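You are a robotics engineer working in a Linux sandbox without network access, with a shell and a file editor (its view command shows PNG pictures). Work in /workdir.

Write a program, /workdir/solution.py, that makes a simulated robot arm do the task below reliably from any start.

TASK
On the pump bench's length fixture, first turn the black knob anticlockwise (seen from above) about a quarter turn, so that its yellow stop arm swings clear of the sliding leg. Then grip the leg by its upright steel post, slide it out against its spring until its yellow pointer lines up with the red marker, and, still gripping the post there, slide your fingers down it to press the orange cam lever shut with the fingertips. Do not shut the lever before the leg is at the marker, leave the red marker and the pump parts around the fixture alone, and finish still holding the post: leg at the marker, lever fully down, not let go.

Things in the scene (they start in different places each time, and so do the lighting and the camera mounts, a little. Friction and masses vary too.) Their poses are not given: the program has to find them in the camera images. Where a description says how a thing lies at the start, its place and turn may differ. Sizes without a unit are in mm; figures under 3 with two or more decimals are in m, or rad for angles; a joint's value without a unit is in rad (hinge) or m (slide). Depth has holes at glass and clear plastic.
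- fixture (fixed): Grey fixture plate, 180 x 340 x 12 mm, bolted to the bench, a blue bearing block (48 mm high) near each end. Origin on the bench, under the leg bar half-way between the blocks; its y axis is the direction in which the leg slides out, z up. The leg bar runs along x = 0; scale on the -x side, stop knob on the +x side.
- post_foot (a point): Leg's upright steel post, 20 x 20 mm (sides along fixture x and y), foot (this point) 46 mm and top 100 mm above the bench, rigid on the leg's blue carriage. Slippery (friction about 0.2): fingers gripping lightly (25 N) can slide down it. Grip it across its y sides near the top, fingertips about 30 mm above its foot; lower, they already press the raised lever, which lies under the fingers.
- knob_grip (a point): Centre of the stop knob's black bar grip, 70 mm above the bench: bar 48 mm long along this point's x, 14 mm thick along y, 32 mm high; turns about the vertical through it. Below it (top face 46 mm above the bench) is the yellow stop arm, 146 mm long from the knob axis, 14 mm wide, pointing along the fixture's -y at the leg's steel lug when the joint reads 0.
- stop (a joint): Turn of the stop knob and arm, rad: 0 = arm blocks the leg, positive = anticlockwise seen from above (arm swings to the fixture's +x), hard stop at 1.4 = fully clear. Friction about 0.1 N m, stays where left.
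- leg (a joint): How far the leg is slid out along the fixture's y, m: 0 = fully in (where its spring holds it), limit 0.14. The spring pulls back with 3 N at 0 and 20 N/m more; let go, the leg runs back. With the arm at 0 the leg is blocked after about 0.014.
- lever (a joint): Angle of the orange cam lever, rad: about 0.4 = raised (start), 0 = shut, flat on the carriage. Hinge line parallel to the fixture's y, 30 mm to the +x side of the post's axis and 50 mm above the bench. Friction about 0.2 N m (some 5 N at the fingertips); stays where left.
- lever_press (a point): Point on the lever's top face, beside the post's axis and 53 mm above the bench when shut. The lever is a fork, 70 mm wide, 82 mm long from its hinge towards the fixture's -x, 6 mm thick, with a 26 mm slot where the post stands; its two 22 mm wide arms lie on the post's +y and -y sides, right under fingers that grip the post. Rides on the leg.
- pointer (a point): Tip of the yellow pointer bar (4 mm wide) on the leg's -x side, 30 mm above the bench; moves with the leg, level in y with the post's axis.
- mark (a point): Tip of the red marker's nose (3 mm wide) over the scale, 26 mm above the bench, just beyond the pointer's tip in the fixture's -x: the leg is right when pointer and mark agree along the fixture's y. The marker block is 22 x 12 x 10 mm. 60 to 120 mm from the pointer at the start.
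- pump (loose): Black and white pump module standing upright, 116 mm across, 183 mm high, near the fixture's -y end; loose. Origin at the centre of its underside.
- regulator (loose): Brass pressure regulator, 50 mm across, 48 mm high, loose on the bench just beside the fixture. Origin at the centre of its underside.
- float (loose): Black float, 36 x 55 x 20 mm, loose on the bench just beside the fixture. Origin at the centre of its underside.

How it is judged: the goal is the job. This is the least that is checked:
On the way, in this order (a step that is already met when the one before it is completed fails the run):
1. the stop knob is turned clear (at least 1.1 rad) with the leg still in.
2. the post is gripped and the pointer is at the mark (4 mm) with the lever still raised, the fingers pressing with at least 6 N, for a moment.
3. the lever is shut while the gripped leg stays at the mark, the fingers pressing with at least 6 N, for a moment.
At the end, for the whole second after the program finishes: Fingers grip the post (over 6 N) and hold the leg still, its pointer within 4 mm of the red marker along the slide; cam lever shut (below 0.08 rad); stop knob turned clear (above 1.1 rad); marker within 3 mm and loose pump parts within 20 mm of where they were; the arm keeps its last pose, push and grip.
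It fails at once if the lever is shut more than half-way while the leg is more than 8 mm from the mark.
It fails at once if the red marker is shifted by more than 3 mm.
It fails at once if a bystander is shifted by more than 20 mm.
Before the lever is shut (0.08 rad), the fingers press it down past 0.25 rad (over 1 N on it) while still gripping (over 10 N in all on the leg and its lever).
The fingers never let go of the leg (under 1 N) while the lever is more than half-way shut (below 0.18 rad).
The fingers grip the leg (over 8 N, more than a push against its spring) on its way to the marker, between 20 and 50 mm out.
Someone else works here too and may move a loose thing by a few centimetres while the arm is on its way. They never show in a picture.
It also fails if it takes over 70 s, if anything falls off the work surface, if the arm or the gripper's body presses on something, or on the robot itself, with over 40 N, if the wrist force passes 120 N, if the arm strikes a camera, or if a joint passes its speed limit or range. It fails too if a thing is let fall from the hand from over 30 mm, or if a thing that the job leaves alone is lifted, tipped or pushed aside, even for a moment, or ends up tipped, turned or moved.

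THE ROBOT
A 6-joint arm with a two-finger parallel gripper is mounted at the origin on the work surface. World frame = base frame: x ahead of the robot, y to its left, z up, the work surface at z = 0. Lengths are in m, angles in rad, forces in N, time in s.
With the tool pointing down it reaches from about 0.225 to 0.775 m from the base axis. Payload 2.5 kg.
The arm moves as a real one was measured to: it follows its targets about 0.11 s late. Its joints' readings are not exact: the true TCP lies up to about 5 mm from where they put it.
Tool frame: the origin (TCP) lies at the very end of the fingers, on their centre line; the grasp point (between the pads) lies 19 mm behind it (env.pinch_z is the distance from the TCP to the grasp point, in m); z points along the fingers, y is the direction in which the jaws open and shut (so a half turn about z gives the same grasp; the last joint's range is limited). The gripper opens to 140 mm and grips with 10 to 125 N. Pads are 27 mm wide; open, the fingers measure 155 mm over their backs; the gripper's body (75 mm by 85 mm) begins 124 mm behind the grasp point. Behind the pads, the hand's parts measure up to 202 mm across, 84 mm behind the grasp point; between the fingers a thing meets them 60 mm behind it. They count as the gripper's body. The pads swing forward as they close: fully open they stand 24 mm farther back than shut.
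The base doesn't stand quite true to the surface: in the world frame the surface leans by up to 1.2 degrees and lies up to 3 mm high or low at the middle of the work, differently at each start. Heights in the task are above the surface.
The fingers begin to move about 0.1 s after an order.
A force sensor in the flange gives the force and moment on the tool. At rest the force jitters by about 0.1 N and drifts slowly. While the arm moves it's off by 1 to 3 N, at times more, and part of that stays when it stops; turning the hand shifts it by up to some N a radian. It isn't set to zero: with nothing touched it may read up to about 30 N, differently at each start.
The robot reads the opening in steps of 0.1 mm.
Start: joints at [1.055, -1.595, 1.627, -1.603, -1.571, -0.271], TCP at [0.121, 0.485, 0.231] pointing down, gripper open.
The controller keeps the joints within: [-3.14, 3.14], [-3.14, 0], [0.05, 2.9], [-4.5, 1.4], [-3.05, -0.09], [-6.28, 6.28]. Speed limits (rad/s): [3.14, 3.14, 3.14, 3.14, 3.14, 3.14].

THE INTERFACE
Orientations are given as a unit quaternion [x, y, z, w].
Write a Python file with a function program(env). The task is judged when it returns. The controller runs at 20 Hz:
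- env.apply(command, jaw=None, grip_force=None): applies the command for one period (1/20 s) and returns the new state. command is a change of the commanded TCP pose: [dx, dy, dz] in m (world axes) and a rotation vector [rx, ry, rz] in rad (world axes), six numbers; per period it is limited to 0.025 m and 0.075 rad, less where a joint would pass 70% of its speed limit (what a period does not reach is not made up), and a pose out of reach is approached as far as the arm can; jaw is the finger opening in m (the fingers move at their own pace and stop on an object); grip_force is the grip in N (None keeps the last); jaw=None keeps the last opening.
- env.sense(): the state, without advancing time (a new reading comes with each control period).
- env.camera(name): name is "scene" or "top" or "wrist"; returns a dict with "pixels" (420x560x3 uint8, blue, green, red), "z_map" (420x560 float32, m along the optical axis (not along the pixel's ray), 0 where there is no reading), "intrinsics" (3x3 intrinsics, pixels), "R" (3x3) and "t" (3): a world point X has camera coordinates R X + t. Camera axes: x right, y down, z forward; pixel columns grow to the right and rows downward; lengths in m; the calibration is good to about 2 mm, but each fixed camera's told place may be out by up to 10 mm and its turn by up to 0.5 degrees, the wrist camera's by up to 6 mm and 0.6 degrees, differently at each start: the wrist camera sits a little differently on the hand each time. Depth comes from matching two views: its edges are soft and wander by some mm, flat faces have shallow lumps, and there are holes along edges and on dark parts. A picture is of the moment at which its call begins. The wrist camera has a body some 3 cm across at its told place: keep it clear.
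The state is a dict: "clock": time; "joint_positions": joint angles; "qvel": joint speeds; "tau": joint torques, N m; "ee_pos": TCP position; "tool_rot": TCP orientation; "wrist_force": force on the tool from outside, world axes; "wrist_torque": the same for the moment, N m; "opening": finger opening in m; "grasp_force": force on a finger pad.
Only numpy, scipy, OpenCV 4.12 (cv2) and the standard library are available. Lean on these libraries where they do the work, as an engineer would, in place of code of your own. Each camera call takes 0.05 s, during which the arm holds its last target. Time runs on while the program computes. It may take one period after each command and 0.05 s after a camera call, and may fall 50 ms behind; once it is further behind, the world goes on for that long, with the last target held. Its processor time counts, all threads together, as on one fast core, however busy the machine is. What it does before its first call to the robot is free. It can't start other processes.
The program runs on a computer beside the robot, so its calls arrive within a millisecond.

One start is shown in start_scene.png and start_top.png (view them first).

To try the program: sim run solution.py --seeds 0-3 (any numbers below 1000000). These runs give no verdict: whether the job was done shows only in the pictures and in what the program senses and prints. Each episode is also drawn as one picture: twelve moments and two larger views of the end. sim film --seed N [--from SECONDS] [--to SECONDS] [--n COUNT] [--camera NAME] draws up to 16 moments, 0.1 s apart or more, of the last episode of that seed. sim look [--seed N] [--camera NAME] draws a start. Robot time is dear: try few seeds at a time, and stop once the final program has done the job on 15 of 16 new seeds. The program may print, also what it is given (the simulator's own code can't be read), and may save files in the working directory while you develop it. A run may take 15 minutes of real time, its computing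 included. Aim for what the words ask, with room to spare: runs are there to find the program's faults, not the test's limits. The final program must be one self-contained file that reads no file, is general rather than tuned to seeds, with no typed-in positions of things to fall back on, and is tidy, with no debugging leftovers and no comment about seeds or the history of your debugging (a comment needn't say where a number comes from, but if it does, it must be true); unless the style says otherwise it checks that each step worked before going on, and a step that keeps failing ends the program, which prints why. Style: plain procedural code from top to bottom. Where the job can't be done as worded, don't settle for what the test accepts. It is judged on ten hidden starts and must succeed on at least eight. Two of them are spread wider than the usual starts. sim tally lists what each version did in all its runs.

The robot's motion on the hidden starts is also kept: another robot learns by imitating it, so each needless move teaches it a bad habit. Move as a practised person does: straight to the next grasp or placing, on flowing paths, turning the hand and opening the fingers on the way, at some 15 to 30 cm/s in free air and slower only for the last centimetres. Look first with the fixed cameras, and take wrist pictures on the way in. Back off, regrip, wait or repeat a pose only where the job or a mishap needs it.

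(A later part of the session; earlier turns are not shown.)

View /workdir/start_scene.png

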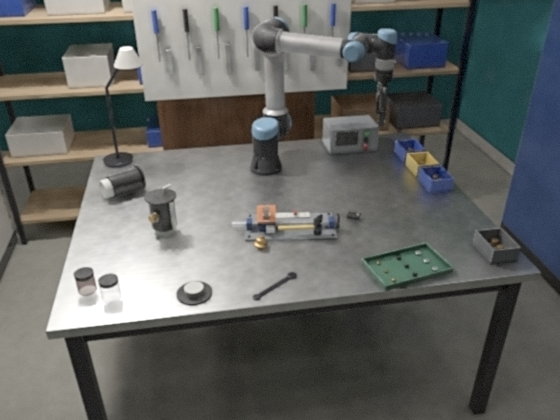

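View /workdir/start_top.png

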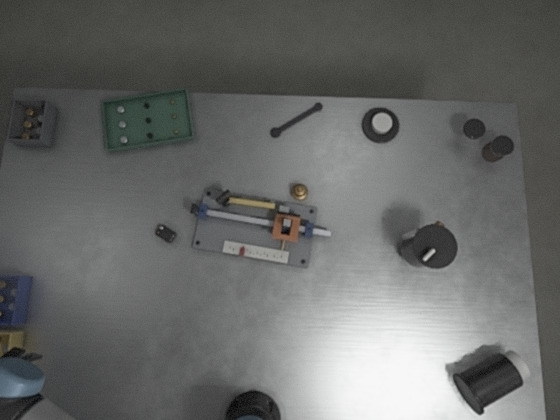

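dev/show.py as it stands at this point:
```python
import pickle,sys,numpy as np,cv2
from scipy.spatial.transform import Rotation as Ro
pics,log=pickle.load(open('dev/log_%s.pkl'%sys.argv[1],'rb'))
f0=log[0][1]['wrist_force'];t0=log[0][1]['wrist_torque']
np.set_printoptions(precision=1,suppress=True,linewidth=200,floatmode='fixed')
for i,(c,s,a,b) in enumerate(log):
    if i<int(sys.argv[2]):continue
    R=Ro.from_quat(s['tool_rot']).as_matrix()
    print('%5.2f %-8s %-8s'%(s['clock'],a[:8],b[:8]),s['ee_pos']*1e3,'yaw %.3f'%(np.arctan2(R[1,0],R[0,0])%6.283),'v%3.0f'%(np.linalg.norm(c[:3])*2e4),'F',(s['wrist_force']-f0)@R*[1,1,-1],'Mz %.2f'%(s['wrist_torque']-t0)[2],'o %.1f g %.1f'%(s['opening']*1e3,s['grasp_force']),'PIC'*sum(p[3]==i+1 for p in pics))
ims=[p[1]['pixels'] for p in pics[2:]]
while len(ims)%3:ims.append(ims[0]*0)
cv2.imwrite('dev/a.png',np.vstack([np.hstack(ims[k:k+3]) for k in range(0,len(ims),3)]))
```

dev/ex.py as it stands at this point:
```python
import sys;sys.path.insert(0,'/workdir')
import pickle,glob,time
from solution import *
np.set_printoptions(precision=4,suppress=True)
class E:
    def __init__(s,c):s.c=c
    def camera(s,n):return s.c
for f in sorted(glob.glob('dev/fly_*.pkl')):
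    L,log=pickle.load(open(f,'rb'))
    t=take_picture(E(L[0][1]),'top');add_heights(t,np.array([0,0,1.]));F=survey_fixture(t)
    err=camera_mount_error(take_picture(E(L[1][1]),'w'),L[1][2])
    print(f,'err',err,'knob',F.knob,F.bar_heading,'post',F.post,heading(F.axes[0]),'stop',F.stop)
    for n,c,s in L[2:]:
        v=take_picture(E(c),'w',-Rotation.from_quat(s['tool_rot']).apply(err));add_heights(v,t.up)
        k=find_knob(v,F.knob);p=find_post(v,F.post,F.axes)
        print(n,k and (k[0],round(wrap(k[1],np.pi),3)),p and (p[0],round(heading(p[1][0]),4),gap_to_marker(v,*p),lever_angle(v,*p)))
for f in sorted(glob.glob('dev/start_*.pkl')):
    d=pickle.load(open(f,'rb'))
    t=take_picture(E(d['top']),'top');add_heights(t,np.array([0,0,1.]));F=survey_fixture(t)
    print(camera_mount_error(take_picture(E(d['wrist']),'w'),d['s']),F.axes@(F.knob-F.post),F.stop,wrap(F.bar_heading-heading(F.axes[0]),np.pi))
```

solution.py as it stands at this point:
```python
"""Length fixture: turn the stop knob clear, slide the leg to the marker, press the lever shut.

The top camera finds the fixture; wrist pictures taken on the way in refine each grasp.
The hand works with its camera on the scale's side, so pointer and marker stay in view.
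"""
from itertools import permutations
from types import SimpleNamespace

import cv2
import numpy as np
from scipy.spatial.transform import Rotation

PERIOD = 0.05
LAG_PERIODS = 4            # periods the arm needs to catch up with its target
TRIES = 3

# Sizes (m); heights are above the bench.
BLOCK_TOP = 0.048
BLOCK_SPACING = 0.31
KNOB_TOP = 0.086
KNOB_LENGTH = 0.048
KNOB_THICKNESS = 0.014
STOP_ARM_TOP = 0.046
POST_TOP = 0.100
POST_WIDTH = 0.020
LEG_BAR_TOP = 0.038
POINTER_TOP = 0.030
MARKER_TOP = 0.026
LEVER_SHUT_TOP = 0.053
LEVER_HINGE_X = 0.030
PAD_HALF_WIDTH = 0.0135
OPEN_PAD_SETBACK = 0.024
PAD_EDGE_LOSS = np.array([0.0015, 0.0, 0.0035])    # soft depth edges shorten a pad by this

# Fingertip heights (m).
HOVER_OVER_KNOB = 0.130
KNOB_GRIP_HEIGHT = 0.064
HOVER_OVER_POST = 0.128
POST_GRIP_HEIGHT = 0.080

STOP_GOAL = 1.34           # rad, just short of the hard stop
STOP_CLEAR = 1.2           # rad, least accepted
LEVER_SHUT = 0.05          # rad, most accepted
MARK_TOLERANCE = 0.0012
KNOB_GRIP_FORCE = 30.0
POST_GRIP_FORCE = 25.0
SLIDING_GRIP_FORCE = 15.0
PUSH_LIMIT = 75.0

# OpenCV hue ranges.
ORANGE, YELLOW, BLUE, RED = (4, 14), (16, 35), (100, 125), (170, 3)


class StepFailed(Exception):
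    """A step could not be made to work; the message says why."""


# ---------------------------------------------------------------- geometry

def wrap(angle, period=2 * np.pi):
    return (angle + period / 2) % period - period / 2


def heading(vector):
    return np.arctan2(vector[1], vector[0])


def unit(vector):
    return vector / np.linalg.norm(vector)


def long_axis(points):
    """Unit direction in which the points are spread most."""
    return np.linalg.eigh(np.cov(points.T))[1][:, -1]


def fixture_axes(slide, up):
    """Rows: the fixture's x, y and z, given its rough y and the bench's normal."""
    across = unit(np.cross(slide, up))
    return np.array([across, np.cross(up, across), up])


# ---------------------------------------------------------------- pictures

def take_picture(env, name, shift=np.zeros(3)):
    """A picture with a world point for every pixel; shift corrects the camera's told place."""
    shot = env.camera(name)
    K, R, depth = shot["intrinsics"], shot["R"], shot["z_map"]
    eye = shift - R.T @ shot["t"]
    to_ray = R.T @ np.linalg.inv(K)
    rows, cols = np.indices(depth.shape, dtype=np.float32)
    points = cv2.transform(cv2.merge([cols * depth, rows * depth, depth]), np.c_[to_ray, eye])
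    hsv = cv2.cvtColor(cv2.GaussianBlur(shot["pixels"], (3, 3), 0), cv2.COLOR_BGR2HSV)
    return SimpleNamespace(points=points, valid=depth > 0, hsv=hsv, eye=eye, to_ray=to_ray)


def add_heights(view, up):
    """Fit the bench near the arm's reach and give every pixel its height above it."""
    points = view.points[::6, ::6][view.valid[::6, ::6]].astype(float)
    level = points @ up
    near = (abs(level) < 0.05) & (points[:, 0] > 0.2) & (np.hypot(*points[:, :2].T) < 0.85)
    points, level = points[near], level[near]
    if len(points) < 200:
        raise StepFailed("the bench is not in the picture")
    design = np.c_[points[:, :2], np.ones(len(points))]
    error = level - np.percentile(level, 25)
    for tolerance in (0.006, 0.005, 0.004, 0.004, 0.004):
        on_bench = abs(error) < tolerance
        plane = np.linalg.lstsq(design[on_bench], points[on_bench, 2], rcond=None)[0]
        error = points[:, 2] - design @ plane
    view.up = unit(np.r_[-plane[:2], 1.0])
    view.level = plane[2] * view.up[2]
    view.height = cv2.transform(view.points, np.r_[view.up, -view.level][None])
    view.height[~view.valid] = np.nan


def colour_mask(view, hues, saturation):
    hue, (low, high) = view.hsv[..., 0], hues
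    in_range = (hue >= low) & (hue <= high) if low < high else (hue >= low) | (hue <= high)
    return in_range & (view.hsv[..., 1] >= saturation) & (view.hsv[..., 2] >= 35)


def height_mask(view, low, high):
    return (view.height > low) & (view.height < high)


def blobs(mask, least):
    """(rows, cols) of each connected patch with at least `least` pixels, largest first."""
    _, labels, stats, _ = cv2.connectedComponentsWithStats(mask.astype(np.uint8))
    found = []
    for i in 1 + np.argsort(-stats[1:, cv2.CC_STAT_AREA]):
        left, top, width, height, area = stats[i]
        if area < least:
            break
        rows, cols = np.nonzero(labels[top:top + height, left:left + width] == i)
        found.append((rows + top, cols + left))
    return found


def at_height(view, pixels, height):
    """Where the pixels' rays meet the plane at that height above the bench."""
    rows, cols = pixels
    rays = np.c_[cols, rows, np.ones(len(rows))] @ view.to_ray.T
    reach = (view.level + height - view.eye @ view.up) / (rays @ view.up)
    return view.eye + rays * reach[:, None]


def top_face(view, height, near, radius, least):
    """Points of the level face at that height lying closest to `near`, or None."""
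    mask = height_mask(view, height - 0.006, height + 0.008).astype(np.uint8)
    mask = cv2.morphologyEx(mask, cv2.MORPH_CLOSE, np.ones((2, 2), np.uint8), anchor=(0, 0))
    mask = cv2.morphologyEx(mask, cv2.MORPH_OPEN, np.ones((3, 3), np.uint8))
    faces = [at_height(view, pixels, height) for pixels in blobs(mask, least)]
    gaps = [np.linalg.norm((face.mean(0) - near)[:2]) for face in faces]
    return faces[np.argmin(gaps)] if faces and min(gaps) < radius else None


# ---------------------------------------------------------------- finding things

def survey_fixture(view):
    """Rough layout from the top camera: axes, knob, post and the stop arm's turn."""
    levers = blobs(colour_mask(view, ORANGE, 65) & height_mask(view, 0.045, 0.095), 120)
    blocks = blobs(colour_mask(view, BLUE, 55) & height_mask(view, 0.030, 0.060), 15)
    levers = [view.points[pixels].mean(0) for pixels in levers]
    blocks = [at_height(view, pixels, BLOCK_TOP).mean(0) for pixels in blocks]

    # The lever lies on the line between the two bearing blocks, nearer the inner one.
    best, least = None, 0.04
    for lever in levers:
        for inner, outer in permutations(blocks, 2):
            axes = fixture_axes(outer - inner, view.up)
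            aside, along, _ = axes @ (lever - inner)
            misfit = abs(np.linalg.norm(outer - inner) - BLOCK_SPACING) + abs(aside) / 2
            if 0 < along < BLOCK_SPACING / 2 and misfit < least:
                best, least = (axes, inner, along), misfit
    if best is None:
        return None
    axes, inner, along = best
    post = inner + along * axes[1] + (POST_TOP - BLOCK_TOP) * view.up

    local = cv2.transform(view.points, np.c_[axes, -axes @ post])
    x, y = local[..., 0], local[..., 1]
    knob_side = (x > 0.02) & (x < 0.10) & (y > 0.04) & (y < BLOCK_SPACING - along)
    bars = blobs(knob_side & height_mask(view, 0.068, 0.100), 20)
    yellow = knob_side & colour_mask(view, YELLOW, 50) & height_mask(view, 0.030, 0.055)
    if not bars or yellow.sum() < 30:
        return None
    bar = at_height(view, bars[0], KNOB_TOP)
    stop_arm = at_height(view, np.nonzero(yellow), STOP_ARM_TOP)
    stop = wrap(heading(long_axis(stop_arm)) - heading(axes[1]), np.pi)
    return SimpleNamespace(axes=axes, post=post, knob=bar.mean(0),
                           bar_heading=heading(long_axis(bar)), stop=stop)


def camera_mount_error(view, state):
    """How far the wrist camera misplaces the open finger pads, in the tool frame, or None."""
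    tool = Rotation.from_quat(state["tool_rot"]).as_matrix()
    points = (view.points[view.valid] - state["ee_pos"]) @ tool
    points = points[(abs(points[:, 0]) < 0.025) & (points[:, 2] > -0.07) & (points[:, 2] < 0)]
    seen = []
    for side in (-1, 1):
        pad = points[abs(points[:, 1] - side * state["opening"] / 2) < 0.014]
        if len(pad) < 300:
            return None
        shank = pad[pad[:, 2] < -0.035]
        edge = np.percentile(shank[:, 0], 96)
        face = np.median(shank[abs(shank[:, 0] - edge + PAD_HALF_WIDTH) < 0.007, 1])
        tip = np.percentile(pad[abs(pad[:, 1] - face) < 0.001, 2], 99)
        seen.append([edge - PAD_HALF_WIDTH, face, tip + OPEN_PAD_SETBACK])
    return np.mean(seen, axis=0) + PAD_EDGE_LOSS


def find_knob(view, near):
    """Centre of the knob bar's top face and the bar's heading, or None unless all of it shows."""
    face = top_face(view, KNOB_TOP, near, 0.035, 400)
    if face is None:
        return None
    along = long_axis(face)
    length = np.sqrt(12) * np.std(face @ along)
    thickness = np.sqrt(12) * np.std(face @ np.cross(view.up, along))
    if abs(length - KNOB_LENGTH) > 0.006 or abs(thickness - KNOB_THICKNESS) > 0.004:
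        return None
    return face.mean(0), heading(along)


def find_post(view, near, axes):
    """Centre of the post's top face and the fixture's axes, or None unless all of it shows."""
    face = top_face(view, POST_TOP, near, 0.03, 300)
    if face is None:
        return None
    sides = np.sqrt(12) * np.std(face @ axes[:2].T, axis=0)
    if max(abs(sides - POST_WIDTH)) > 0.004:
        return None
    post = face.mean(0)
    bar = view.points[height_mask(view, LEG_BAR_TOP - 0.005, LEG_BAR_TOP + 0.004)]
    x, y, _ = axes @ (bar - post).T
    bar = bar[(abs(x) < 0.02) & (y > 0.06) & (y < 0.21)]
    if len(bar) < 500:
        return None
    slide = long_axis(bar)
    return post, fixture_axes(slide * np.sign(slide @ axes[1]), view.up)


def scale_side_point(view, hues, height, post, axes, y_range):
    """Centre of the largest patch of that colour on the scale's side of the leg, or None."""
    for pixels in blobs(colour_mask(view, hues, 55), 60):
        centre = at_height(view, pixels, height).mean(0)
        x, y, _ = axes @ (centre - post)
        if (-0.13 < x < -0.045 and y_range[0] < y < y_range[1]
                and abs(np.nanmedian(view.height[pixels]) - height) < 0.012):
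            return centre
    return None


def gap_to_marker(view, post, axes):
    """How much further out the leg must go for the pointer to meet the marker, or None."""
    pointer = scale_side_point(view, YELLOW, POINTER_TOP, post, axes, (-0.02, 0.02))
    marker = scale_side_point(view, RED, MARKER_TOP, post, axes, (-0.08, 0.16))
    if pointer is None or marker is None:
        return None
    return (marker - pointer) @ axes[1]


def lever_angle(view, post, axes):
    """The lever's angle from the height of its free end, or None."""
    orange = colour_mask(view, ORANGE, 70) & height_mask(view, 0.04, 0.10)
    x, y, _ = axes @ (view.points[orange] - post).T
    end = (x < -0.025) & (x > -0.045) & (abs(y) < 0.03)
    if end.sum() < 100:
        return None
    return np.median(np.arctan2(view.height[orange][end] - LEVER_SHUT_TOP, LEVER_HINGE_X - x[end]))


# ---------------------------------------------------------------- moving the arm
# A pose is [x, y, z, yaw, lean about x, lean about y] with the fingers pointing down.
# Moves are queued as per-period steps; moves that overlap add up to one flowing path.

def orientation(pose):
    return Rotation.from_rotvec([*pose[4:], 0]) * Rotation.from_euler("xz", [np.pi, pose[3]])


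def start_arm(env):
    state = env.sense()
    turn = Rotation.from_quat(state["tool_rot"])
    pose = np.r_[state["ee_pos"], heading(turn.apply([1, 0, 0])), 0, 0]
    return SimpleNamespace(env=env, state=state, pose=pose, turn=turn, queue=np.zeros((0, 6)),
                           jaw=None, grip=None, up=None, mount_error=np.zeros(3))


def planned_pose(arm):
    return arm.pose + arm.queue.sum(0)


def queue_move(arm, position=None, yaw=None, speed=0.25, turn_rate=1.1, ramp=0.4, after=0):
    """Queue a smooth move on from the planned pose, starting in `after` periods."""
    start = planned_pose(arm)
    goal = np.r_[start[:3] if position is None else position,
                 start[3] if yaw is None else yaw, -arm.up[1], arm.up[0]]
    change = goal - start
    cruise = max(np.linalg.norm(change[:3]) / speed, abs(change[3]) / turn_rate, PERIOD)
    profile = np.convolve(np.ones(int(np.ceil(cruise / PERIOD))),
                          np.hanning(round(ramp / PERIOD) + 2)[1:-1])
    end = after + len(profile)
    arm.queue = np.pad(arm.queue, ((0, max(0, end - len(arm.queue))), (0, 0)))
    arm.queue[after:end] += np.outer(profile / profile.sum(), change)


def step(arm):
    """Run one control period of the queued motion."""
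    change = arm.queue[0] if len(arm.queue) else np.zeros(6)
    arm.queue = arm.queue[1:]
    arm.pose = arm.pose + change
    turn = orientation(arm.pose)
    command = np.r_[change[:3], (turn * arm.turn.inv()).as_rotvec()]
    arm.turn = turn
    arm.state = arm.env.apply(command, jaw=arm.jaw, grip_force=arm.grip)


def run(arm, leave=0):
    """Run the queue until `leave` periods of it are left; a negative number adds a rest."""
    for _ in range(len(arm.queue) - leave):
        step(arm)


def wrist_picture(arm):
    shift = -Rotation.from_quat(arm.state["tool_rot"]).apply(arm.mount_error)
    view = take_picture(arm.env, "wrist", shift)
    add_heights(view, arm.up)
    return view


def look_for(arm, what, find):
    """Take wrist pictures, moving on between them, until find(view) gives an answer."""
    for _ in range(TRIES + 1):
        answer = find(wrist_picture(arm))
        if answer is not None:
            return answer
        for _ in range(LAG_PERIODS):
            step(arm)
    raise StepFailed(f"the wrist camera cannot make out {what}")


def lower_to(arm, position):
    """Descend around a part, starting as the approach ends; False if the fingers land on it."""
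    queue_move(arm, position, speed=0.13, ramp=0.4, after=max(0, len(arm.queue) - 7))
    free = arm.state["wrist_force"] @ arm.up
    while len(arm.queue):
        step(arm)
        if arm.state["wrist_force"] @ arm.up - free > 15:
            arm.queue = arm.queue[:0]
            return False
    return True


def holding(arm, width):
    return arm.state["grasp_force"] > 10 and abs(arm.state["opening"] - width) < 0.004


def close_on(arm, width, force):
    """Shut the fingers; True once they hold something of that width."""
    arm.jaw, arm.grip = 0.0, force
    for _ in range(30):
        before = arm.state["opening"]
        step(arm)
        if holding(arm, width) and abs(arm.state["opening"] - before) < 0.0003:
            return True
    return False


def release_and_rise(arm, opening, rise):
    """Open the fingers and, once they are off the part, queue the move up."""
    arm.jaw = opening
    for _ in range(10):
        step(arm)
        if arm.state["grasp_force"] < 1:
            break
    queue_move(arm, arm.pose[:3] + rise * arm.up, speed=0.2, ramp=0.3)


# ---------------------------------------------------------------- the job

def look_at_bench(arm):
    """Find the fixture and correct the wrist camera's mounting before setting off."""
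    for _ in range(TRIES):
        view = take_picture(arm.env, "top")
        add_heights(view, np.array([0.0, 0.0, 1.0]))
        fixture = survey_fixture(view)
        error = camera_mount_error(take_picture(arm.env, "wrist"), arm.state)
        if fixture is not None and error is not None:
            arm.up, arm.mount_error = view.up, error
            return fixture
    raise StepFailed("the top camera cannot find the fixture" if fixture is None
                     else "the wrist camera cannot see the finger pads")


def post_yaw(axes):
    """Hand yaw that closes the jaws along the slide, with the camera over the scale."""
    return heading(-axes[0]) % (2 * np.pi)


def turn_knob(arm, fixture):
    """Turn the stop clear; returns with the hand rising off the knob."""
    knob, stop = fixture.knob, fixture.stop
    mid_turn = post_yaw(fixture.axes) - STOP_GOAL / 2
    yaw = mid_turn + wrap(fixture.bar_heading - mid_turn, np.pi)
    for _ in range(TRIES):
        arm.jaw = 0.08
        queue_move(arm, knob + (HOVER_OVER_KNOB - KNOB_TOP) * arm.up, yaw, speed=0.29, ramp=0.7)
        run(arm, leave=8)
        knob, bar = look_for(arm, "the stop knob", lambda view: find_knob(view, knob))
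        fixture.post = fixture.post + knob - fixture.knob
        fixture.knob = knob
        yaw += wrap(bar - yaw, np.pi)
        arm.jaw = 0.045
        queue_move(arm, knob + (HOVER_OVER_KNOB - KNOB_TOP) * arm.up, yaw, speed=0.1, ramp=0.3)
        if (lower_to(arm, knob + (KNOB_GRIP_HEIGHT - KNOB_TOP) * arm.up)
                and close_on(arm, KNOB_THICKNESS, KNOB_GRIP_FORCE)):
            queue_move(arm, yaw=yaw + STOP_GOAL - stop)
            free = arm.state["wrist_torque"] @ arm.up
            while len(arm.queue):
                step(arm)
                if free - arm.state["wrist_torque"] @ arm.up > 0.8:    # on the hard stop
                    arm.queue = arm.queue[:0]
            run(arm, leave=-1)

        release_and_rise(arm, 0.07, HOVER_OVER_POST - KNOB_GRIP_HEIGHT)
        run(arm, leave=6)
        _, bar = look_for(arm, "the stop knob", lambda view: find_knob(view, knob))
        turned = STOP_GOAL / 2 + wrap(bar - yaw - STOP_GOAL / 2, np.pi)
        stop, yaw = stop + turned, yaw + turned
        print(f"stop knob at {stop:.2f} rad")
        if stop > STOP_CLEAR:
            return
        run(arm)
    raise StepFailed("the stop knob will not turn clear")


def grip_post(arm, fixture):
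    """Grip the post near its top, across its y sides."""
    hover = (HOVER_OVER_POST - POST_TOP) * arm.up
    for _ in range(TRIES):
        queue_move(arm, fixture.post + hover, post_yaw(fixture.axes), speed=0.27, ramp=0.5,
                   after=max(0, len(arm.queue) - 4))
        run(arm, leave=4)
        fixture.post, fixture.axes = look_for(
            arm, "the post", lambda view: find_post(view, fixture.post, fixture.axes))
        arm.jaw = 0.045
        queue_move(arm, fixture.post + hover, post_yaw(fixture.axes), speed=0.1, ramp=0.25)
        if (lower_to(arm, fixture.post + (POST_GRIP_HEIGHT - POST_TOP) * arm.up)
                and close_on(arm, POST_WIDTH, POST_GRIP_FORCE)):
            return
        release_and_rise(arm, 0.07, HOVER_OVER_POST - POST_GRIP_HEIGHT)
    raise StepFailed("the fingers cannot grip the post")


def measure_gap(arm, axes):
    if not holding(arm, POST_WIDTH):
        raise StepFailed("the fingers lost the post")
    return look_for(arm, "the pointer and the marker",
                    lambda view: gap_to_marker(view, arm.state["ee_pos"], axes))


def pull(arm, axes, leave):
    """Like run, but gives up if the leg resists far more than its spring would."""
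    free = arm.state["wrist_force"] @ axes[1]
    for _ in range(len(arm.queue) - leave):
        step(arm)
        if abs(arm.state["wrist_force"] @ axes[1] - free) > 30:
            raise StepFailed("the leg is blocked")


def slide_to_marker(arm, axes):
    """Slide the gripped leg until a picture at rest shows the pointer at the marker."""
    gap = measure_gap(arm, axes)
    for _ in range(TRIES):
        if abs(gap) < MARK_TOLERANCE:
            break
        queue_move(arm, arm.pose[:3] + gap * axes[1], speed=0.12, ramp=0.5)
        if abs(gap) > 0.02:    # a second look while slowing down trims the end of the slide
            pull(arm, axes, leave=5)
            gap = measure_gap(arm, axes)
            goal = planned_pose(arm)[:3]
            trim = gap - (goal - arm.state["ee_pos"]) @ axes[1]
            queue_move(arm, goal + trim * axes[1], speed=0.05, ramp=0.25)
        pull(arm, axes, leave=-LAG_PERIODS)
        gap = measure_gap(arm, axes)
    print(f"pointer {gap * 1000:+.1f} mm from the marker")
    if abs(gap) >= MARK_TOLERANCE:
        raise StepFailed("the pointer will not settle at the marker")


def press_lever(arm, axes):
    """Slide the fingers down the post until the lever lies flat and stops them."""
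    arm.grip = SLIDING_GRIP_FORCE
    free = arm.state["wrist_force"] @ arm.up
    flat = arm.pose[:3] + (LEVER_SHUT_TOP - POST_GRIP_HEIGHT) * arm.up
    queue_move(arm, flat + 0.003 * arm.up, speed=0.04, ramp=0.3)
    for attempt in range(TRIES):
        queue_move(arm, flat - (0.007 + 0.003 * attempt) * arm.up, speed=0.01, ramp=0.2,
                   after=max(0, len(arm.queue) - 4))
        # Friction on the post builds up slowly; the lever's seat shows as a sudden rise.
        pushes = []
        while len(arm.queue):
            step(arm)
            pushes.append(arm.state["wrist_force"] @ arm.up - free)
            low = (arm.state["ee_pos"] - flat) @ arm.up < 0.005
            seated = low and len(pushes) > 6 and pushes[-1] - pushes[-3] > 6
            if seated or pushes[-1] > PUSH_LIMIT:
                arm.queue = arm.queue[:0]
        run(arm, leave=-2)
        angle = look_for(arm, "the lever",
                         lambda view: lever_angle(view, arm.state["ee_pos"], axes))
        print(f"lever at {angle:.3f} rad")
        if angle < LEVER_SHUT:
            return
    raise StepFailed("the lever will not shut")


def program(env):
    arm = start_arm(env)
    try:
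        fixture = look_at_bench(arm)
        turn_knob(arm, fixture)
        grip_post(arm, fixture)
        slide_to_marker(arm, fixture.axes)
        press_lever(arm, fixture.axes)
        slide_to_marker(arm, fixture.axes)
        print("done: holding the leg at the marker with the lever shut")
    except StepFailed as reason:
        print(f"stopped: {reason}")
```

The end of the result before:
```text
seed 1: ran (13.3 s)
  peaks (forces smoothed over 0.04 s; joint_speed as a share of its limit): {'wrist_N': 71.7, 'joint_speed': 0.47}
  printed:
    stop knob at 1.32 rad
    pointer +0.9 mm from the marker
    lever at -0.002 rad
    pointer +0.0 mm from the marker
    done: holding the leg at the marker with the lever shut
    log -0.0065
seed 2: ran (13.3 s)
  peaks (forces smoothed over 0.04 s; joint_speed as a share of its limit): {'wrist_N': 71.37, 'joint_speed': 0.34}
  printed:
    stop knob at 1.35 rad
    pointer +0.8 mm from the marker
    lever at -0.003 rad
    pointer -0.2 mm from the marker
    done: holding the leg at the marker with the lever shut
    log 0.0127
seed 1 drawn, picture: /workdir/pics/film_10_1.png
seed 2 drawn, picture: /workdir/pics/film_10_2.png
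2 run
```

```bash
cd /workdir; python3 dev/show.py 0.0127 45 | awk 'NR%2==0 || /press|close|PIC/' ; echo; python3 dev/show.py -0.0065 45 | grep -E "press|close|relea"
```

```text
 2.45 turn_kno run      [581.9 178.5 157.3] yaw 1.938 v290 F [ 0.7 -0.3 -0.4] Mz 0.03 o 80.0 g 0.0 
 2.55 turn_kno run      [605.9 162.6 153.5] yaw 1.970 v288 F [ 0.7 -1.1  0.7] Mz 0.03 o 80.0 g 0.0 
 2.65 turn_kno run      [629.6 146.8 149.6] yaw 2.001 v269 F [ 1.0  0.6 -0.9] Mz 0.02 o 80.0 g 0.0 
 2.75 turn_kno run      [651.9 131.8 146.0] yaw 2.031 v218 F [ 1.5  1.3 -1.5] Mz 0.03 o 80.0 g 0.0 PIC
 2.90 turn_kno lower_to [673.0 117.4 142.2] yaw 2.060 v141 F [ 2.5 -0.2 -0.6] Mz 0.04 o 80.0 g 0.0 
 3.00 turn_kno lower_to [683.6 110.1 138.6] yaw 2.092 v110 F [-0.9  0.9  1.6] Mz -0.01 o 57.7 g 0.0 
 3.10 turn_kno lower_to [688.6 105.6 130.1] yaw 2.146 v128 F [0.0 1.3 0.1] Mz 0.02 o 45.0 g 0.0 
 3.20 turn_kno lower_to [689.5 104.1 118.3] yaw 2.189 v121 F [ 0.2 -0.3  0.7] Mz 0.02 o 45.0 g 0.0 
 3.30 turn_kno lower_to [689.5 103.9 106.1] yaw 2.204 v120 F [-0.6  0.2  0.8] Mz 0.02 o 45.0 g 0.0 
 3.40 turn_kno lower_to [689.6 104.2  94.1] yaw 2.207 v120 F [0.3 0.7 0.4] Mz 0.02 o 45.0 g 0.0 
 3.50 turn_kno lower_to [689.7 104.3  82.1] yaw 2.208 v106 F [0.1 0.3 0.7] Mz -0.01 o 45.0 g 0.0 
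 3.60 turn_kno lower_to [689.6 104.4  71.4] yaw 2.208 v 60 F [0.2 0.4 0.6] Mz 0.02 o 45.0 g 0.0 
 3.70 turn_kno lower_to [689.6 104.6  64.3] yaw 2.208 v 14 F [0.1 0.2 0.0] Mz 0.04 o 45.0 g 0.0 
 3.80 turn_kno close_on [689.7 104.6  61.6] yaw 2.208 v  0 F [0.6 0.7 0.9] Mz 0.02 o 45.0 g 0.0 
 3.85 turn_kno close_on [689.7 104.6  61.3] yaw 2.208 v  0 F [0.9 0.5 1.0] Mz 0.02 o 45.0 g 0.0 
 3.90 turn_kno close_on [689.7 104.6  61.2] yaw 2.208 v  0 F [0.6 0.4 0.8] Mz 0.02 o 35.1 g 0.0 
 3.95 turn_kno close_on [689.8 104.6  61.2] yaw 2.208 v  0 F [0.7 0.5 1.1] Mz 0.02 o 22.7 g 0.0 
 4.00 turn_kno close_on [689.8 104.6  61.2] yaw 2.208 v  0 F [ 3.2 -0.6  4.1] Mz -0.09 o 12.6 g 31.2 
 4.05 turn_kno close_on [689.7 104.6  61.3] yaw 2.208 v  0 F [ 0.6 -0.3  3.1] Mz 0.12 o 12.6 g 31.2 
 4.10 turn_kno step     [689.8 104.6  61.3] yaw 2.208 v  0 F [ 0.6 -0.4  2.7] Mz 0.08 o 12.6 g 31.2 
 4.20 turn_kno step     [689.7 104.6  61.3] yaw 2.212 v  0 F [ 1.3 -0.6  3.1] Mz -0.09 o 12.6 g 31.2 
 4.30 turn_kno step     [689.7 104.6  61.3] yaw 2.239 v  0 F [ 0.6 -0.4  2.9] Mz -0.10 o 12.6 g 31.3 
 4.40 turn_kno step     [689.6 104.5  61.3] yaw 2.305 v  0 F [ 1.9 -2.0  3.5] Mz -0.10 o 12.6 g 31.4 
 4.50 turn_kno step     [689.5 104.4  61.3] yaw 2.400 v  0 F [ 4.7 -3.6  5.6] Mz -0.08 o 12.6 g 31.5 
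 4.60 turn_kno step     [689.3 104.2  61.3] yaw 2.505 v  0 F [ 3.3 -5.4  5.7] Mz -0.09 o 12.6 g 31.7 
 4.70 turn_kno step     [689.2 104.0  61.3] yaw 2.612 v  0 F [ 4.5 -7.4  7.0] Mz -0.09 o 12.6 g 31.8 
 4.80 turn_kno step     [689.1 103.8  61.2] yaw 2.719 v  0 F [ 6.2 -7.0  6.4] Mz -0.07 o 12.6 g 31.8 
 4.90 turn_kno step     [689.0 103.6  61.3] yaw 2.827 v  0 F [ 8.1 -8.9  6.9] Mz -0.08 o 12.6 g 31.9 
 5.00 turn_kno step     [689.0 103.4  61.3] yaw 2.934 v  0 F [10.1 -8.9  5.4] Mz -0.05 o 12.6 g 31.9 
 5.10 turn_kno step     [689.0 103.2  61.3] yaw 3.041 v  0 F [  9.9 -10.1   6.5] Mz -0.07 o 12.6 g 31.9 
 5.20 turn_kno step     [688.9 103.0  61.3] yaw 3.148 v  0 F [12.3 -9.2  6.8] Mz -0.06 o 12.6 g 31.9 
 5.30 turn_kno step     [689.0 102.7  61.3] yaw 3.256 v  0 F [13.8 -8.6  7.0] Mz -0.06 o 12.6 g 31.9 
 5.40 turn_kno step     [689.0 102.5  61.3] yaw 3.359 v  0 F [14.7 -8.0  7.9] Mz -0.04 o 12.6 g 31.9 
 5.50 turn_kno step     [689.0 102.4  61.3] yaw 3.439 v  0 F [16.5 -8.6  7.4] Mz -0.03 o 12.6 g 31.8 
 5.60 turn_kno step     [689.0 102.3  61.2] yaw 3.481 v  0 F [15.6 -7.8  7.5] Mz -0.03 o 12.6 g 31.8 
 5.70 turn_kno release_ [689.1 102.3  61.3] yaw 3.494 v  0 F [15.6 -8.5  8.0] Mz -0.02 o 12.6 g 31.8 
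 5.80 turn_kno release_ [689.6 103.6  61.2] yaw 3.497 v  0 F [-0.4  2.2  0.4] Mz 0.12 o 22.6 g 0.0 
 5.90 turn_kno run      [689.7 104.5  61.4] yaw 3.498 v 42 F [ 0.8  1.7 -0.1] Mz 0.11 o 47.5 g 0.0 
 6.00 turn_kno run      [689.5 104.5  64.9] yaw 3.498 v141 F [ 0.6  1.4 -1.7] Mz 0.11 o 69.3 g 0.0 
 6.10 turn_kno run      [689.4 104.4  76.3] yaw 3.498 v183 F [ 0.7  2.0 -1.8] Mz 0.10 o 70.0 g 0.0 PIC
 6.25 grip_pos run      [689.5 104.1  95.7] yaw 3.498 v173 F [ 0.8  0.4 -1.8] Mz 0.11 o 70.0 g 0.0 
 6.35 grip_pos run      [689.5 103.8 110.5] yaw 3.498 v 93 F [0.1 3.4 0.3] Mz 0.11 o 70.0 g 0.0 
 6.45 grip_pos run      [688.9 102.2 121.4] yaw 3.492 v 83 F [-0.2  2.1  1.4] Mz 0.12 o 70.0 g 0.0 
 6.55 grip_pos run      [685.5  95.9 124.6] yaw 3.470 v174 F [-1.6  2.3 -0.3] Mz 0.12 o 70.0 g 0.0 
 6.65 grip_pos run      [678.5  82.5 124.7] yaw 3.423 v239 F [ 0.2  1.7 -1.9] Mz 0.09 o 70.0 g 0.0 
 6.75 grip_pos run      [668.5  62.9 124.4] yaw 3.354 v256 F [-2.0  2.4 -0.2] Mz 0.09 o 70.0 g 0.0 
 6.85 grip_pos run      [657.1  40.7 124.0] yaw 3.277 v256 F [-0.9  1.7  0.8] Mz 0.11 o 70.0 g 0.0 
 6.95 grip_pos run      [645.4  18.0 123.6] yaw 3.197 v256 F [-0.2  1.8  0.4] Mz 0.08 o 70.0 g 0.0 
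 7.05 grip_pos run      [633.6  -4.8 123.2] yaw 3.117 v252 F [ 0.4  2.4 -0.2] Mz 0.09 o 70.0 g 0.0 
 7.15 grip_pos run      [622.1 -27.1 122.8] yaw 3.038 v212 F [-1.3  1.1  1.2] Mz 0.09 o 70.0 g 0.0 
 7.25 grip_pos run      [612.1 -46.5 122.4] yaw 2.970 v128 F [ 1.5 -0.2  0.7] Mz 0.07 o 70.0 g 0.0 PIC
 7.40 grip_pos lower_to [604.4 -61.4 122.2] yaw 2.918 v 64 F [1.0 1.6 0.0] Mz 0.08 o 70.0 g 0.0 
 7.50 grip_pos lower_to [602.2 -67.2 121.0] yaw 2.904 v 61 F [0.7 0.9 0.3] Mz 0.06 o 47.6 g 0.0 
 7.60 grip_pos lower_to [601.6 -70.4 116.4] yaw 2.900 v106 F [0.2 0.7 1.6] Mz 0.05 o 45.0 g 0.0 
 7.70 grip_pos lower_to [601.5 -71.0 107.2] yaw 2.899 v120 F [ 0.4  1.5 -0.1] Mz 0.07 o 45.0 g 0.0 
 7.80 grip_pos lower_to [601.5 -70.8  95.8] yaw 2.899 v106 F [1.2 1.0 0.4] Mz 0.06 o 45.0 g 0.0 
 7.90 grip_pos lower_to [601.4 -70.7  85.0] yaw 2.899 v 60 F [ 1.8 -0.3 -0.5] Mz 0.07 o 45.0 g 0.0 
 8.00 grip_pos lower_to [601.3 -70.5  78.0] yaw 2.899 v 14 F [0.2 0.9 0.2] Mz 0.05 o 45.0 g 0.0 
 8.10 grip_pos close_on [601.4 -70.5  75.3] yaw 2.899 v  0 F [0.3 1.1 1.1] Mz 0.06 o 45.0 g 0.0 
 8.15 grip_pos close_on [601.4 -70.5  74.9] yaw 2.899 v  0 F [0.3 1.3 0.6] Mz 0.06 o 45.0 g 0.0 
 8.20 grip_pos close_on [601.4 -70.5  74.8] yaw 2.899 v  0 F [0.5 1.3 0.8] Mz 0.07 o 35.1 g 0.0 
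 8.25 grip_pos close_on [601.5 -70.5  74.8] yaw 2.899 v  0 F [1.0 1.3 0.6] Mz 0.07 o 22.7 g 0.0 
 8.30 grip_pos close_on [601.4 -70.8  74.9] yaw 2.899 v  0 F [ 1.8 -0.0  3.0] Mz 0.12 o 18.8 g 26.2 
 8.35 grip_pos close_on [601.4 -70.8  74.9] yaw 2.899 v  0 F [ 1.5 -0.2  2.4] Mz 0.12 o 18.8 g 26.1 PIC
 8.45 slide_to pull     [601.5 -70.8  74.9] yaw 2.899 v  2 F [ 1.6 -0.4  2.0] Mz 0.10 o 18.8 g 26.1 
 8.55 slide_to pull     [601.4 -70.7  74.9] yaw 2.899 v 20 F [ 1.7 -2.3  1.7] Mz 0.10 o 18.8 g 26.1 
 8.65 slide_to pull     [601.9 -69.1  74.9] yaw 2.899 v 59 F [ 1.3 -3.3  1.7] Mz 0.14 o 18.8 g 26.1 
 8.75 slide_to pull     [603.1 -64.3  75.0] yaw 2.899 v 98 F [ 0.9 -3.7  0.0] Mz 0.14 o 18.8 g 26.1 
 8.85 slide_to pull     [605.1 -55.8  75.1] yaw 2.899 v117 F [ 2.2 -3.7  1.1] Mz 0.12 o 18.8 g 26.0 
 8.95 slide_to pull     [607.8 -45.2  75.3] yaw 2.899 v118 F [ 2.0 -3.7 -1.1] Mz 0.11 o 18.8 g 25.9 
 9.05 slide_to pull     [610.6 -33.8  75.4] yaw 2.899 v118 F [ 0.4 -4.4 -0.7] Mz 0.11 o 18.8 g 25.8 
 9.15 slide_to pull     [613.5 -22.4  75.6] yaw 2.899 v118 F [-1.1 -5.3 -2.5] Mz 0.11 o 18.8 g 25.8 
 9.25 slide_to pull     [616.3 -11.0  75.8] yaw 2.899 v117 F [-0.9 -3.5 -3.1] Mz 0.12 o 18.8 g 25.7 
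 9.35 slide_to pull     [619.1   0.2  76.0] yaw 2.899 v 98 F [-1.8 -3.3 -2.3] Mz 0.11 o 18.8 g 25.6 
 9.40 slide_to pull     [620.4   5.4  76.0] yaw 2.899 v 80 F [-1.2 -3.7 -3.3] Mz 0.11 o 18.8 g 25.6 PIC
 9.50 slide_to pull     [622.2  12.8  76.2] yaw 2.899 v 61 F [-2.1 -4.5 -4.5] Mz 0.08 o 18.8 g 25.6 
 9.60 slide_to pull     [623.3  17.2  76.2] yaw 2.899 v 27 F [-2.3 -4.8 -4.6] Mz 0.10 o 18.8 g 25.5 
 9.70 slide_to pull     [624.1  20.3  76.2] yaw 2.899 v  3 F [-2.7 -4.0 -4.2] Mz 0.10 o 18.8 g 25.5 
 9.80 slide_to pull     [624.4  21.4  76.3] yaw 2.899 v  0 F [-2.7 -4.1 -4.3] Mz 0.11 o 18.8 g 25.5 
 9.90 slide_to pull     [624.4  21.5  76.3] yaw 2.899 v  0 F [-2.3 -4.0 -4.4] Mz 0.11 o 18.8 g 25.5 PIC
10.00 press_le step     [624.4  21.5  76.3] yaw 2.899 v  2 F [-2.2 -4.1 -4.3] Mz 0.12 o 18.8 g 25.5 
10.05 press_le step     [624.4  21.5  76.3] yaw 2.899 v  8 F [-1.8 -4.4 -2.6] Mz 0.11 o 18.8 g 25.6 
10.10 press_le step     [624.4  21.5  76.1] yaw 2.899 v 18 F [ 0.9 -4.1  1.7] Mz 0.11 o 18.8 g 26.1 
10.15 press_le step     [624.5  21.6  76.0] yaw 2.899 v 28 F [ 5.5 -4.4 12.3] Mz 0.15 o 18.8 g 27.1 
10.20 press_le step     [624.6  21.7  75.7] yaw 2.899 v 35 F [10.2 -4.4 22.5] Mz 0.13 o 18.8 g 28.1 
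10.25 press_le step     [625.0  21.7  75.0] yaw 2.899 v 37 F [ 7.9 -5.0 23.5] Mz 0.13 o 18.8 g 28.8 
10.30 press_le step     [625.4  21.6  73.7] yaw 2.899 v 37 F [ 5.6 -4.3 24.7] Mz 0.11 o 18.8 g 29.7 
10.35 press_le step     [625.7  21.5  72.3] yaw 2.899 v 37 F [ 5.0 -4.0 26.2] Mz 0.13 o 18.8 g 30.9 
10.40 press_le step     [625.9  21.5  70.7] yaw 2.899 v 37 F [ 4.5 -4.1 27.9] Mz 0.13 o 18.8 g 32.3 
10.45 press_le step     [626.1  21.5  69.1] yaw 2.899 v 37 F [ 3.4 -3.9 29.1] Mz 0.13 o 18.8 g 33.7 
10.50 press_le step     [626.3  21.4  67.4] yaw 2.899 v 37 F [ 3.4 -4.0 30.6] Mz 0.11 o 18.8 g 35.2 
10.55 press_le step     [626.5  21.4  65.7] yaw 2.899 v 37 F [ 3.0 -3.7 33.0] Mz 0.13 o 18.8 g 37.4 
10.60 press_le step     [626.6  21.5  64.2] yaw 2.899 v 37 F [ 5.9 -4.1 39.8] Mz 0.10 o 18.8 g 41.0 
10.65 press_le step     [626.8  21.5  62.7] yaw 2.899 v 35 F [ 5.0 -3.4 40.9] Mz 0.11 o 18.8 g 42.8 
10.70 press_le step     [626.9  21.5  61.1] yaw 2.899 v 30 F [ 4.9 -2.4 42.8] Mz 0.10 o 18.8 g 44.7 
10.75 press_le step     [627.0  21.5  59.6] yaw 2.899 v 23 F [ 5.2 -3.5 43.8] Mz 0.13 o 18.8 g 46.5 
10.80 press_le step     [627.1  21.5  58.3] yaw 2.899 v 17 F [ 5.9 -4.0 46.3] Mz 0.10 o 18.8 g 48.2 
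10.85 press_le step     [627.2  21.5  57.2] yaw 2.899 v 12 F [ 6.1 -4.5 46.8] Mz 0.12 o 18.9 g 49.5 
10.90 press_le step     [627.2  21.5  56.5] yaw 2.899 v 10 F [ 6.1 -4.1 47.9] Mz 0.12 o 18.9 g 50.6 
10.95 press_le step     [627.3  21.5  55.9] yaw 2.899 v 10 F [ 6.3 -4.4 48.2] Mz 0.12 o 18.9 g 51.3 
11.00 press_le step     [627.4  21.5  55.4] yaw 2.899 v 10 F [ 6.4 -4.2 48.6] Mz 0.12 o 18.9 g 52.0 
11.05 press_le step     [627.4  21.6  55.0] yaw 2.899 v 10 F [ 6.6 -4.1 49.4] Mz 0.13 o 18.9 g 52.6 
11.10 press_le step     [627.4  21.6  54.6] yaw 2.899 v 10 F [ 7.0 -3.9 49.9] Mz 0.12 o 18.9 g 53.3 
11.15 press_le step     [627.5  21.5  54.2] yaw 2.899 v 10 F [ 6.9 -3.9 49.9] Mz 0.12 o 18.9 g 53.9 
11.20 press_le step     [627.5  21.5  53.7] yaw 2.899 v 10 F [ 7.1 -3.5 51.6] Mz 0.11 o 18.9 g 54.6 
11.25 press_le step     [627.5  21.5  53.2] yaw 2.899 v 10 F [ 7.8 -3.8 51.4] Mz 0.13 o 18.9 g 55.2 
11.30 press_le step     [627.6  21.6  52.9] yaw 2.899 v 10 F [ 7.6 -3.7 52.6] Mz 0.12 o 18.9 g 55.9 
11.35 press_le step     [627.6  21.6  52.4] yaw 2.899 v 10 F [ 7.4 -4.1 52.9] Mz 0.13 o 18.9 g 56.6 
11.40 press_le step     [627.6  21.6  52.0] yaw 2.899 v 10 F [ 7.4 -4.0 53.6] Mz 0.12 o 18.9 g 57.3 
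11.45 press_le step     [627.7  21.6  51.6] yaw 2.899 v 10 F [ 7.9 -4.4 53.9] Mz 0.14 o 18.9 g 57.9 
11.50 press_le step     [627.7  21.5  51.2] yaw 2.899 v 10 F [ 8.1 -4.6 54.6] Mz 0.14 o 18.9 g 58.7 
11.55 press_le step     [627.7  21.6  50.7] yaw 2.899 v 10 F [ 8.0 -3.9 55.3] Mz 0.14 o 18.9 g 59.4 
11.60 press_le step     [627.8  21.6  50.3] yaw 2.899 v 10 F [ 8.5 -3.9 55.4] Mz 0.13 o 18.9 g 60.1 
11.65 press_le step     [627.8  21.6  49.9] yaw 2.899 v 10 F [ 8.4 -4.3 56.3] Mz 0.14 o 18.9 g 60.9 
11.70 press_le step     [627.8  21.6  49.5] yaw 2.899 v 10 F [ 8.8 -4.0 57.6] Mz 0.14 o 18.9 g 62.0 
11.75 press_le step     [627.9  21.6  49.1] yaw 2.899 v  8 F [ 9.1 -3.8 59.6] Mz 0.15 o 18.9 g 63.4 
11.80 press_le step     [627.9  21.6  48.9] yaw 2.899 v  5 F [12.8 -3.5 66.8] Mz 0.14 o 18.9 g 67.2 
11.85 press_le run      [627.9  21.6  48.8] yaw 2.899 v  0 F [13.6 -3.8 69.8] Mz 0.13 o 18.9 g 68.7 
11.90 press_le run      [628.0  21.7  48.8] yaw 2.899 v  0 F [14.3 -4.0 70.6] Mz 0.11 o 18.9 g 69.1 PICPIC

 3.15 turn_kno close_on [562.2 285.7  60.7] yaw 2.736 v  0 F [0.7 4.8 0.1] Mz 0.23 o 45.0 g 0.0 
 3.20 turn_kno close_on [562.2 285.8  60.4] yaw 2.736 v  0 F [0.6 4.8 0.1] Mz 0.24 o 45.0 g 0.0 
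 3.25 turn_kno close_on [562.3 285.8  60.3] yaw 2.736 v  0 F [ 0.4  4.8 -0.0] Mz 0.23 o 35.1 g 0.0 
 3.30 turn_kno close_on [562.3 285.7  60.2] yaw 2.736 v  0 F [1.0 3.8 0.4] Mz 0.23 o 22.7 g 0.0 
 3.35 turn_kno close_on [562.4 285.9  60.3] yaw 2.736 v  0 F [2.4 5.7 2.6] Mz 0.26 o 12.6 g 31.0 
 3.40 turn_kno close_on [562.4 286.0  60.4] yaw 2.736 v  0 F [1.2 6.0 2.2] Mz 0.25 o 12.6 g 31.2 
 5.10 turn_kno release_ [562.7 284.5  60.4] yaw 4.063 v  0 F [ 2.4 -0.2  2.7] Mz 0.20 o 12.6 g 31.6 
 5.15 turn_kno release_ [562.7 284.5  60.4] yaw 4.065 v  0 F [ 2.7 -0.4  3.7] Mz 0.19 o 12.6 g 31.6 
 5.20 turn_kno release_ [562.5 285.3  60.2] yaw 4.066 v  0 F [-3.7  6.0  0.2] Mz 0.24 o 22.5 g 0.0 
 7.50 grip_pos close_on [571.1  90.1  77.1] yaw 3.417 v  0 F [-0.6  6.0  0.4] Mz 0.27 o 45.0 g 0.0 
 7.55 grip_pos close_on [571.2  90.1  76.7] yaw 3.417 v  0 F [-0.5  5.7  0.2] Mz 0.29 o 45.0 g 0.0 
 7.60 grip_pos close_on [571.2  90.1  76.6] yaw 3.417 v  0 F [-0.8  5.9  0.3] Mz 0.30 o 35.1 g 0.0 
 7.65 grip_pos close_on [571.3  90.1  76.6] yaw 3.417 v  0 F [-0.8  5.7  0.2] Mz 0.27 o 22.7 g 0.0 
 7.70 grip_pos close_on [571.2  90.5  76.7] yaw 3.417 v  0 F [-0.1  8.4  3.6] Mz 0.24 o 18.7 g 26.1 
 7.75 grip_pos close_on [571.2  90.5  76.7] yaw 3.417 v  0 F [0.2 8.4 3.0] Mz 0.24 o 18.7 g 26.0 PIC
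 9.30 press_le step     [550.3 165.6  77.0] yaw 3.416 v  2 F [-3.6  0.3 -0.3] Mz 0.32 o 18.7 g 25.9 
 9.35 press_le step     [550.3 165.6  76.9] yaw 3.416 v  8 F [-2.7  0.1  1.1] Mz 0.30 o 18.7 g 26.0 
 9.40 press_le step     [550.4 165.5  76.9] yaw 3.416 v 18 F [-0.3  0.4  6.3] Mz 0.28 o 18.7 g 26.6 
 9.45 press_le step     [550.4 165.5  76.7] yaw 3.416 v 28 F [ 5.1  0.5 18.0] Mz 0.31 o 18.7 g 27.7 
 9.50 press_le step     [550.6 165.4  76.3] yaw 3.416 v 35 F [ 6.2  0.6 22.3] Mz 0.30 o 18.7 g 28.3 
 9.55 press_le step     [550.9 165.4  75.3] yaw 3.416 v 37 F [ 4.1  1.3 24.0] Mz 0.28 o 18.7 g 29.0 
 9.60 press_le step     [551.1 165.5  74.0] yaw 3.416 v 37 F [ 2.8  1.6 25.5] Mz 0.26 o 18.7 g 30.0 
 9.65 press_le step     [551.4 165.5  72.4] yaw 3.416 v 37 F [ 1.8  0.7 26.5] Mz 0.26 o 18.8 g 31.3 
 9.70 press_le step     [551.5 165.6  70.8] yaw 3.416 v 37 F [ 1.0  1.2 28.1] Mz 0.27 o 18.8 g 32.7 
 9.75 press_le step     [551.7 165.6  69.1] yaw 3.416 v 37 F [ 1.2  1.4 29.8] Mz 0.28 o 18.8 g 34.1 
 9.80 press_le step     [551.8 165.6  67.4] yaw 3.416 v 37 F [ 4.5  0.9 37.2] Mz 0.26 o 18.8 g 38.2 
 9.85 press_le step     [551.9 165.6  66.0] yaw 3.416 v 37 F [ 4.0  1.2 37.9] Mz 0.27 o 18.8 g 39.7 
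 9.90 press_le step     [552.0 165.6  64.3] yaw 3.416 v 37 F [ 4.0  1.3 38.7] Mz 0.25 o 18.8 g 41.5 
 9.95 press_le step     [552.1 165.7  62.6] yaw 3.416 v 35 F [ 3.9  1.1 40.0] Mz 0.26 o 18.8 g 43.4 
10.00 press_le step     [552.2 165.6  61.0] yaw 3.416 v 30 F [ 3.3  1.3 41.6] Mz 0.27 o 18.8 g 45.4 
10.05 press_le step     [552.3 165.7  59.4] yaw 3.416 v 23 F [ 3.0  1.3 44.4] Mz 0.26 o 18.8 g 47.3 
10.10 press_le step     [552.3 165.7  58.1] yaw 3.416 v 17 F [ 3.6  1.1 44.8] Mz 0.25 o 18.8 g 49.0 
10.15 press_le step     [552.4 165.7  57.1] yaw 3.416 v 12 F [ 3.8  1.0 46.8] Mz 0.24 o 18.8 g 50.4 
10.20 press_le step     [552.4 165.7  56.3] yaw 3.416 v 10 F [ 3.7  0.9 47.6] Mz 0.27 o 18.8 g 51.5 
10.25 press_le step     [552.4 165.7  55.7] yaw 3.416 v 10 F [ 4.4  0.8 47.7] Mz 0.25 o 18.8 g 52.4 
10.30 press_le step     [552.4 165.7  55.2] yaw 3.416 v 10 F [ 4.4  0.7 48.2] Mz 0.26 o 18.8 g 53.1 
10.35 press_le step     [552.5 165.7  54.7] yaw 3.416 v 10 F [ 5.1  0.8 49.1] Mz 0.26 o 18.8 g 53.8 
10.40 press_le step     [552.5 165.7  54.2] yaw 3.416 v 10 F [ 4.7  1.2 49.4] Mz 0.25 o 18.8 g 54.5 
10.45 press_le step     [552.5 165.7  53.8] yaw 3.416 v 10 F [ 4.8  1.5 50.6] Mz 0.26 o 18.9 g 55.2 
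10.50 press_le step     [552.5 165.7  53.3] yaw 3.416 v 10 F [ 4.9  1.3 50.9] Mz 0.24 o 18.9 g 55.9 
10.55 press_le step     [552.6 165.7  52.9] yaw 3.416 v 10 F [ 5.0  1.3 51.2] Mz 0.24 o 18.9 g 56.6 
10.60 press_le step     [552.6 165.7  52.4] yaw 3.416 v 10 F [ 4.7  1.1 51.6] Mz 0.24 o 18.9 g 57.4 
10.65 press_le step     [552.6 165.7  52.0] yaw 3.416 v 10 F [ 5.3  1.4 52.4] Mz 0.26 o 18.9 g 58.1 
10.70 press_le step     [552.6 165.7  51.5] yaw 3.416 v 10 F [ 5.6  1.2 53.2] Mz 0.26 o 18.9 g 58.9 
10.75 press_le step     [552.7 165.7  51.1] yaw 3.416 v 10 F [ 5.4  1.3 53.5] Mz 0.27 o 18.9 g 59.6 
10.80 press_le step     [552.7 165.7  50.6] yaw 3.416 v 10 F [ 6.1  1.3 54.2] Mz 0.23 o 18.9 g 60.4 
10.85 press_le step     [552.7 165.7  50.2] yaw 3.416 v 10 F [ 6.0  1.7 55.0] Mz 0.26 o 18.9 g 61.2 
10.90 press_le step     [552.7 165.7  49.7] yaw 3.416 v 10 F [ 5.6  1.2 55.9] Mz 0.24 o 18.9 g 62.0 
10.95 press_le step     [552.8 165.8  49.2] yaw 3.416 v 10 F [ 5.9  1.5 56.3] Mz 0.24 o 18.9 g 62.9 
11.00 press_le step     [552.8 165.7  48.8] yaw 3.416 v  9 F [ 6.6  0.9 57.7] Mz 0.23 o 18.9 g 64.4 
11.05 press_le step     [552.9 165.7  48.6] yaw 3.416 v  5 F [10.2  1.7 66.0] Mz 0.22 o 18.9 g 68.9 
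11.10 press_le run      [552.9 165.7  48.5] yaw 3.416 v  0 F [11.9  1.4 69.6] Mz 0.23 o 18.9 g 70.8 
11.15 press_le run      [552.9 165.6  48.4] yaw 3.416 v  0 F [12.5  1.5 69.9] Mz 0.24 o 18.9 g 71.3 PICPIC
```

```bash
cd /workdir; python3 - <<'E'
s=open('solution.py').read()
def r(a,b):
    global s
    assert s.count(a)==1,a
    s=s.replace(a,b)
r("POST_GRIP_FORCE = 25.0\nSLIDING_GRIP_FORCE = 15.0\n","POST_GRIP_FORCE = 19.0\n")
r("    arm.grip = SLIDING_GRIP_FORCE\n","")
r("""    faces = [at_height(view, pixels, height) for pixels in blobs(mask, least)]
""","""    # The mask takes in the top of the side walls too, so its outline lies a little lower.
    faces = [at_height(view, pixels, height - OUTLINE_DROP) + OUTLINE_DROP * view.up
             for pixels in blobs(mask, least)]
""")
r("OPEN_PAD_SETBACK = 0.024\n","OPEN_PAD_SETBACK = 0.024\nOUTLINE_DROP = 0.003\n")
open('solution.py','w').write(s)
E
cat > dev/ex2.py <<'E'
import sys;sys.path.insert(0,'/workdir')
import pickle,glob,solution
from solution import *
np.set_printoptions(precision=1,suppress=True,linewidth=200)
class E:
    def __init__(s,c):s.c=c
    def camera(s,n):return s.c
for drop in(0,.002,.003,.004,.005):
  solution.OUTLINE_DROP=drop;out=[]
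  for f in sorted(glob.glob('dev/fly_*.pkl')):
    L,log=pickle.load(open(f,'rb'))
    t=take_picture(E(L[0][1]),'top');add_heights(t,np.array([0,0,1.]));F=survey_fixture(t)
    err=camera_mount_error(take_picture(E(L[1][1]),'w'),L[1][2]);K={};P={}
    for n,c,s in L[2:]:
        v=take_picture(E(c),'w',-Rotation.from_quat(s['tool_rot']).apply(err));add_heights(v,t.up)
        K[n]=find_knob(v,F.knob);P[n]=find_post(v,F.post,F.axes)
    out+=[(F.axes@(K['ps6'][0]-K['ks6'][0]))[:2]*1e3,(F.axes@(P['ms6'][0]-P['ps6'][0]))[:2]*1e3]
  print(drop,*out)
E
python3 dev/ex2.py
```

```text
0 [-1.3 -3.1] [0.7 1.3] [-1.1 -2.6] [0.8 1.8] [-1.6 -3. ] [-0.8  1. ]
0.002 [-0.8 -1.3] [0.7 0.6] [-0.5 -0.9] [0.8 1.1] [-1.1 -1.4] [-0.8  0.4]
0.003 [-0.5 -0.5] [0.7 0.3] [-0.3 -0.1] [0.8 0.8] [-0.8 -0.5] [-0.8  0.1]
0.004 [-0.2  0.4] [ 0.8 -0. ] [-0.   0.8] [0.9 0.5] [-0.6  0.3] [-0.7 -0.3]
0.005 [0.1 1.2] [ 0.8 -0.4] [0.2 1.6] [0.9 0.2] [-0.3  1.1] [-0.7 -0.6]
```

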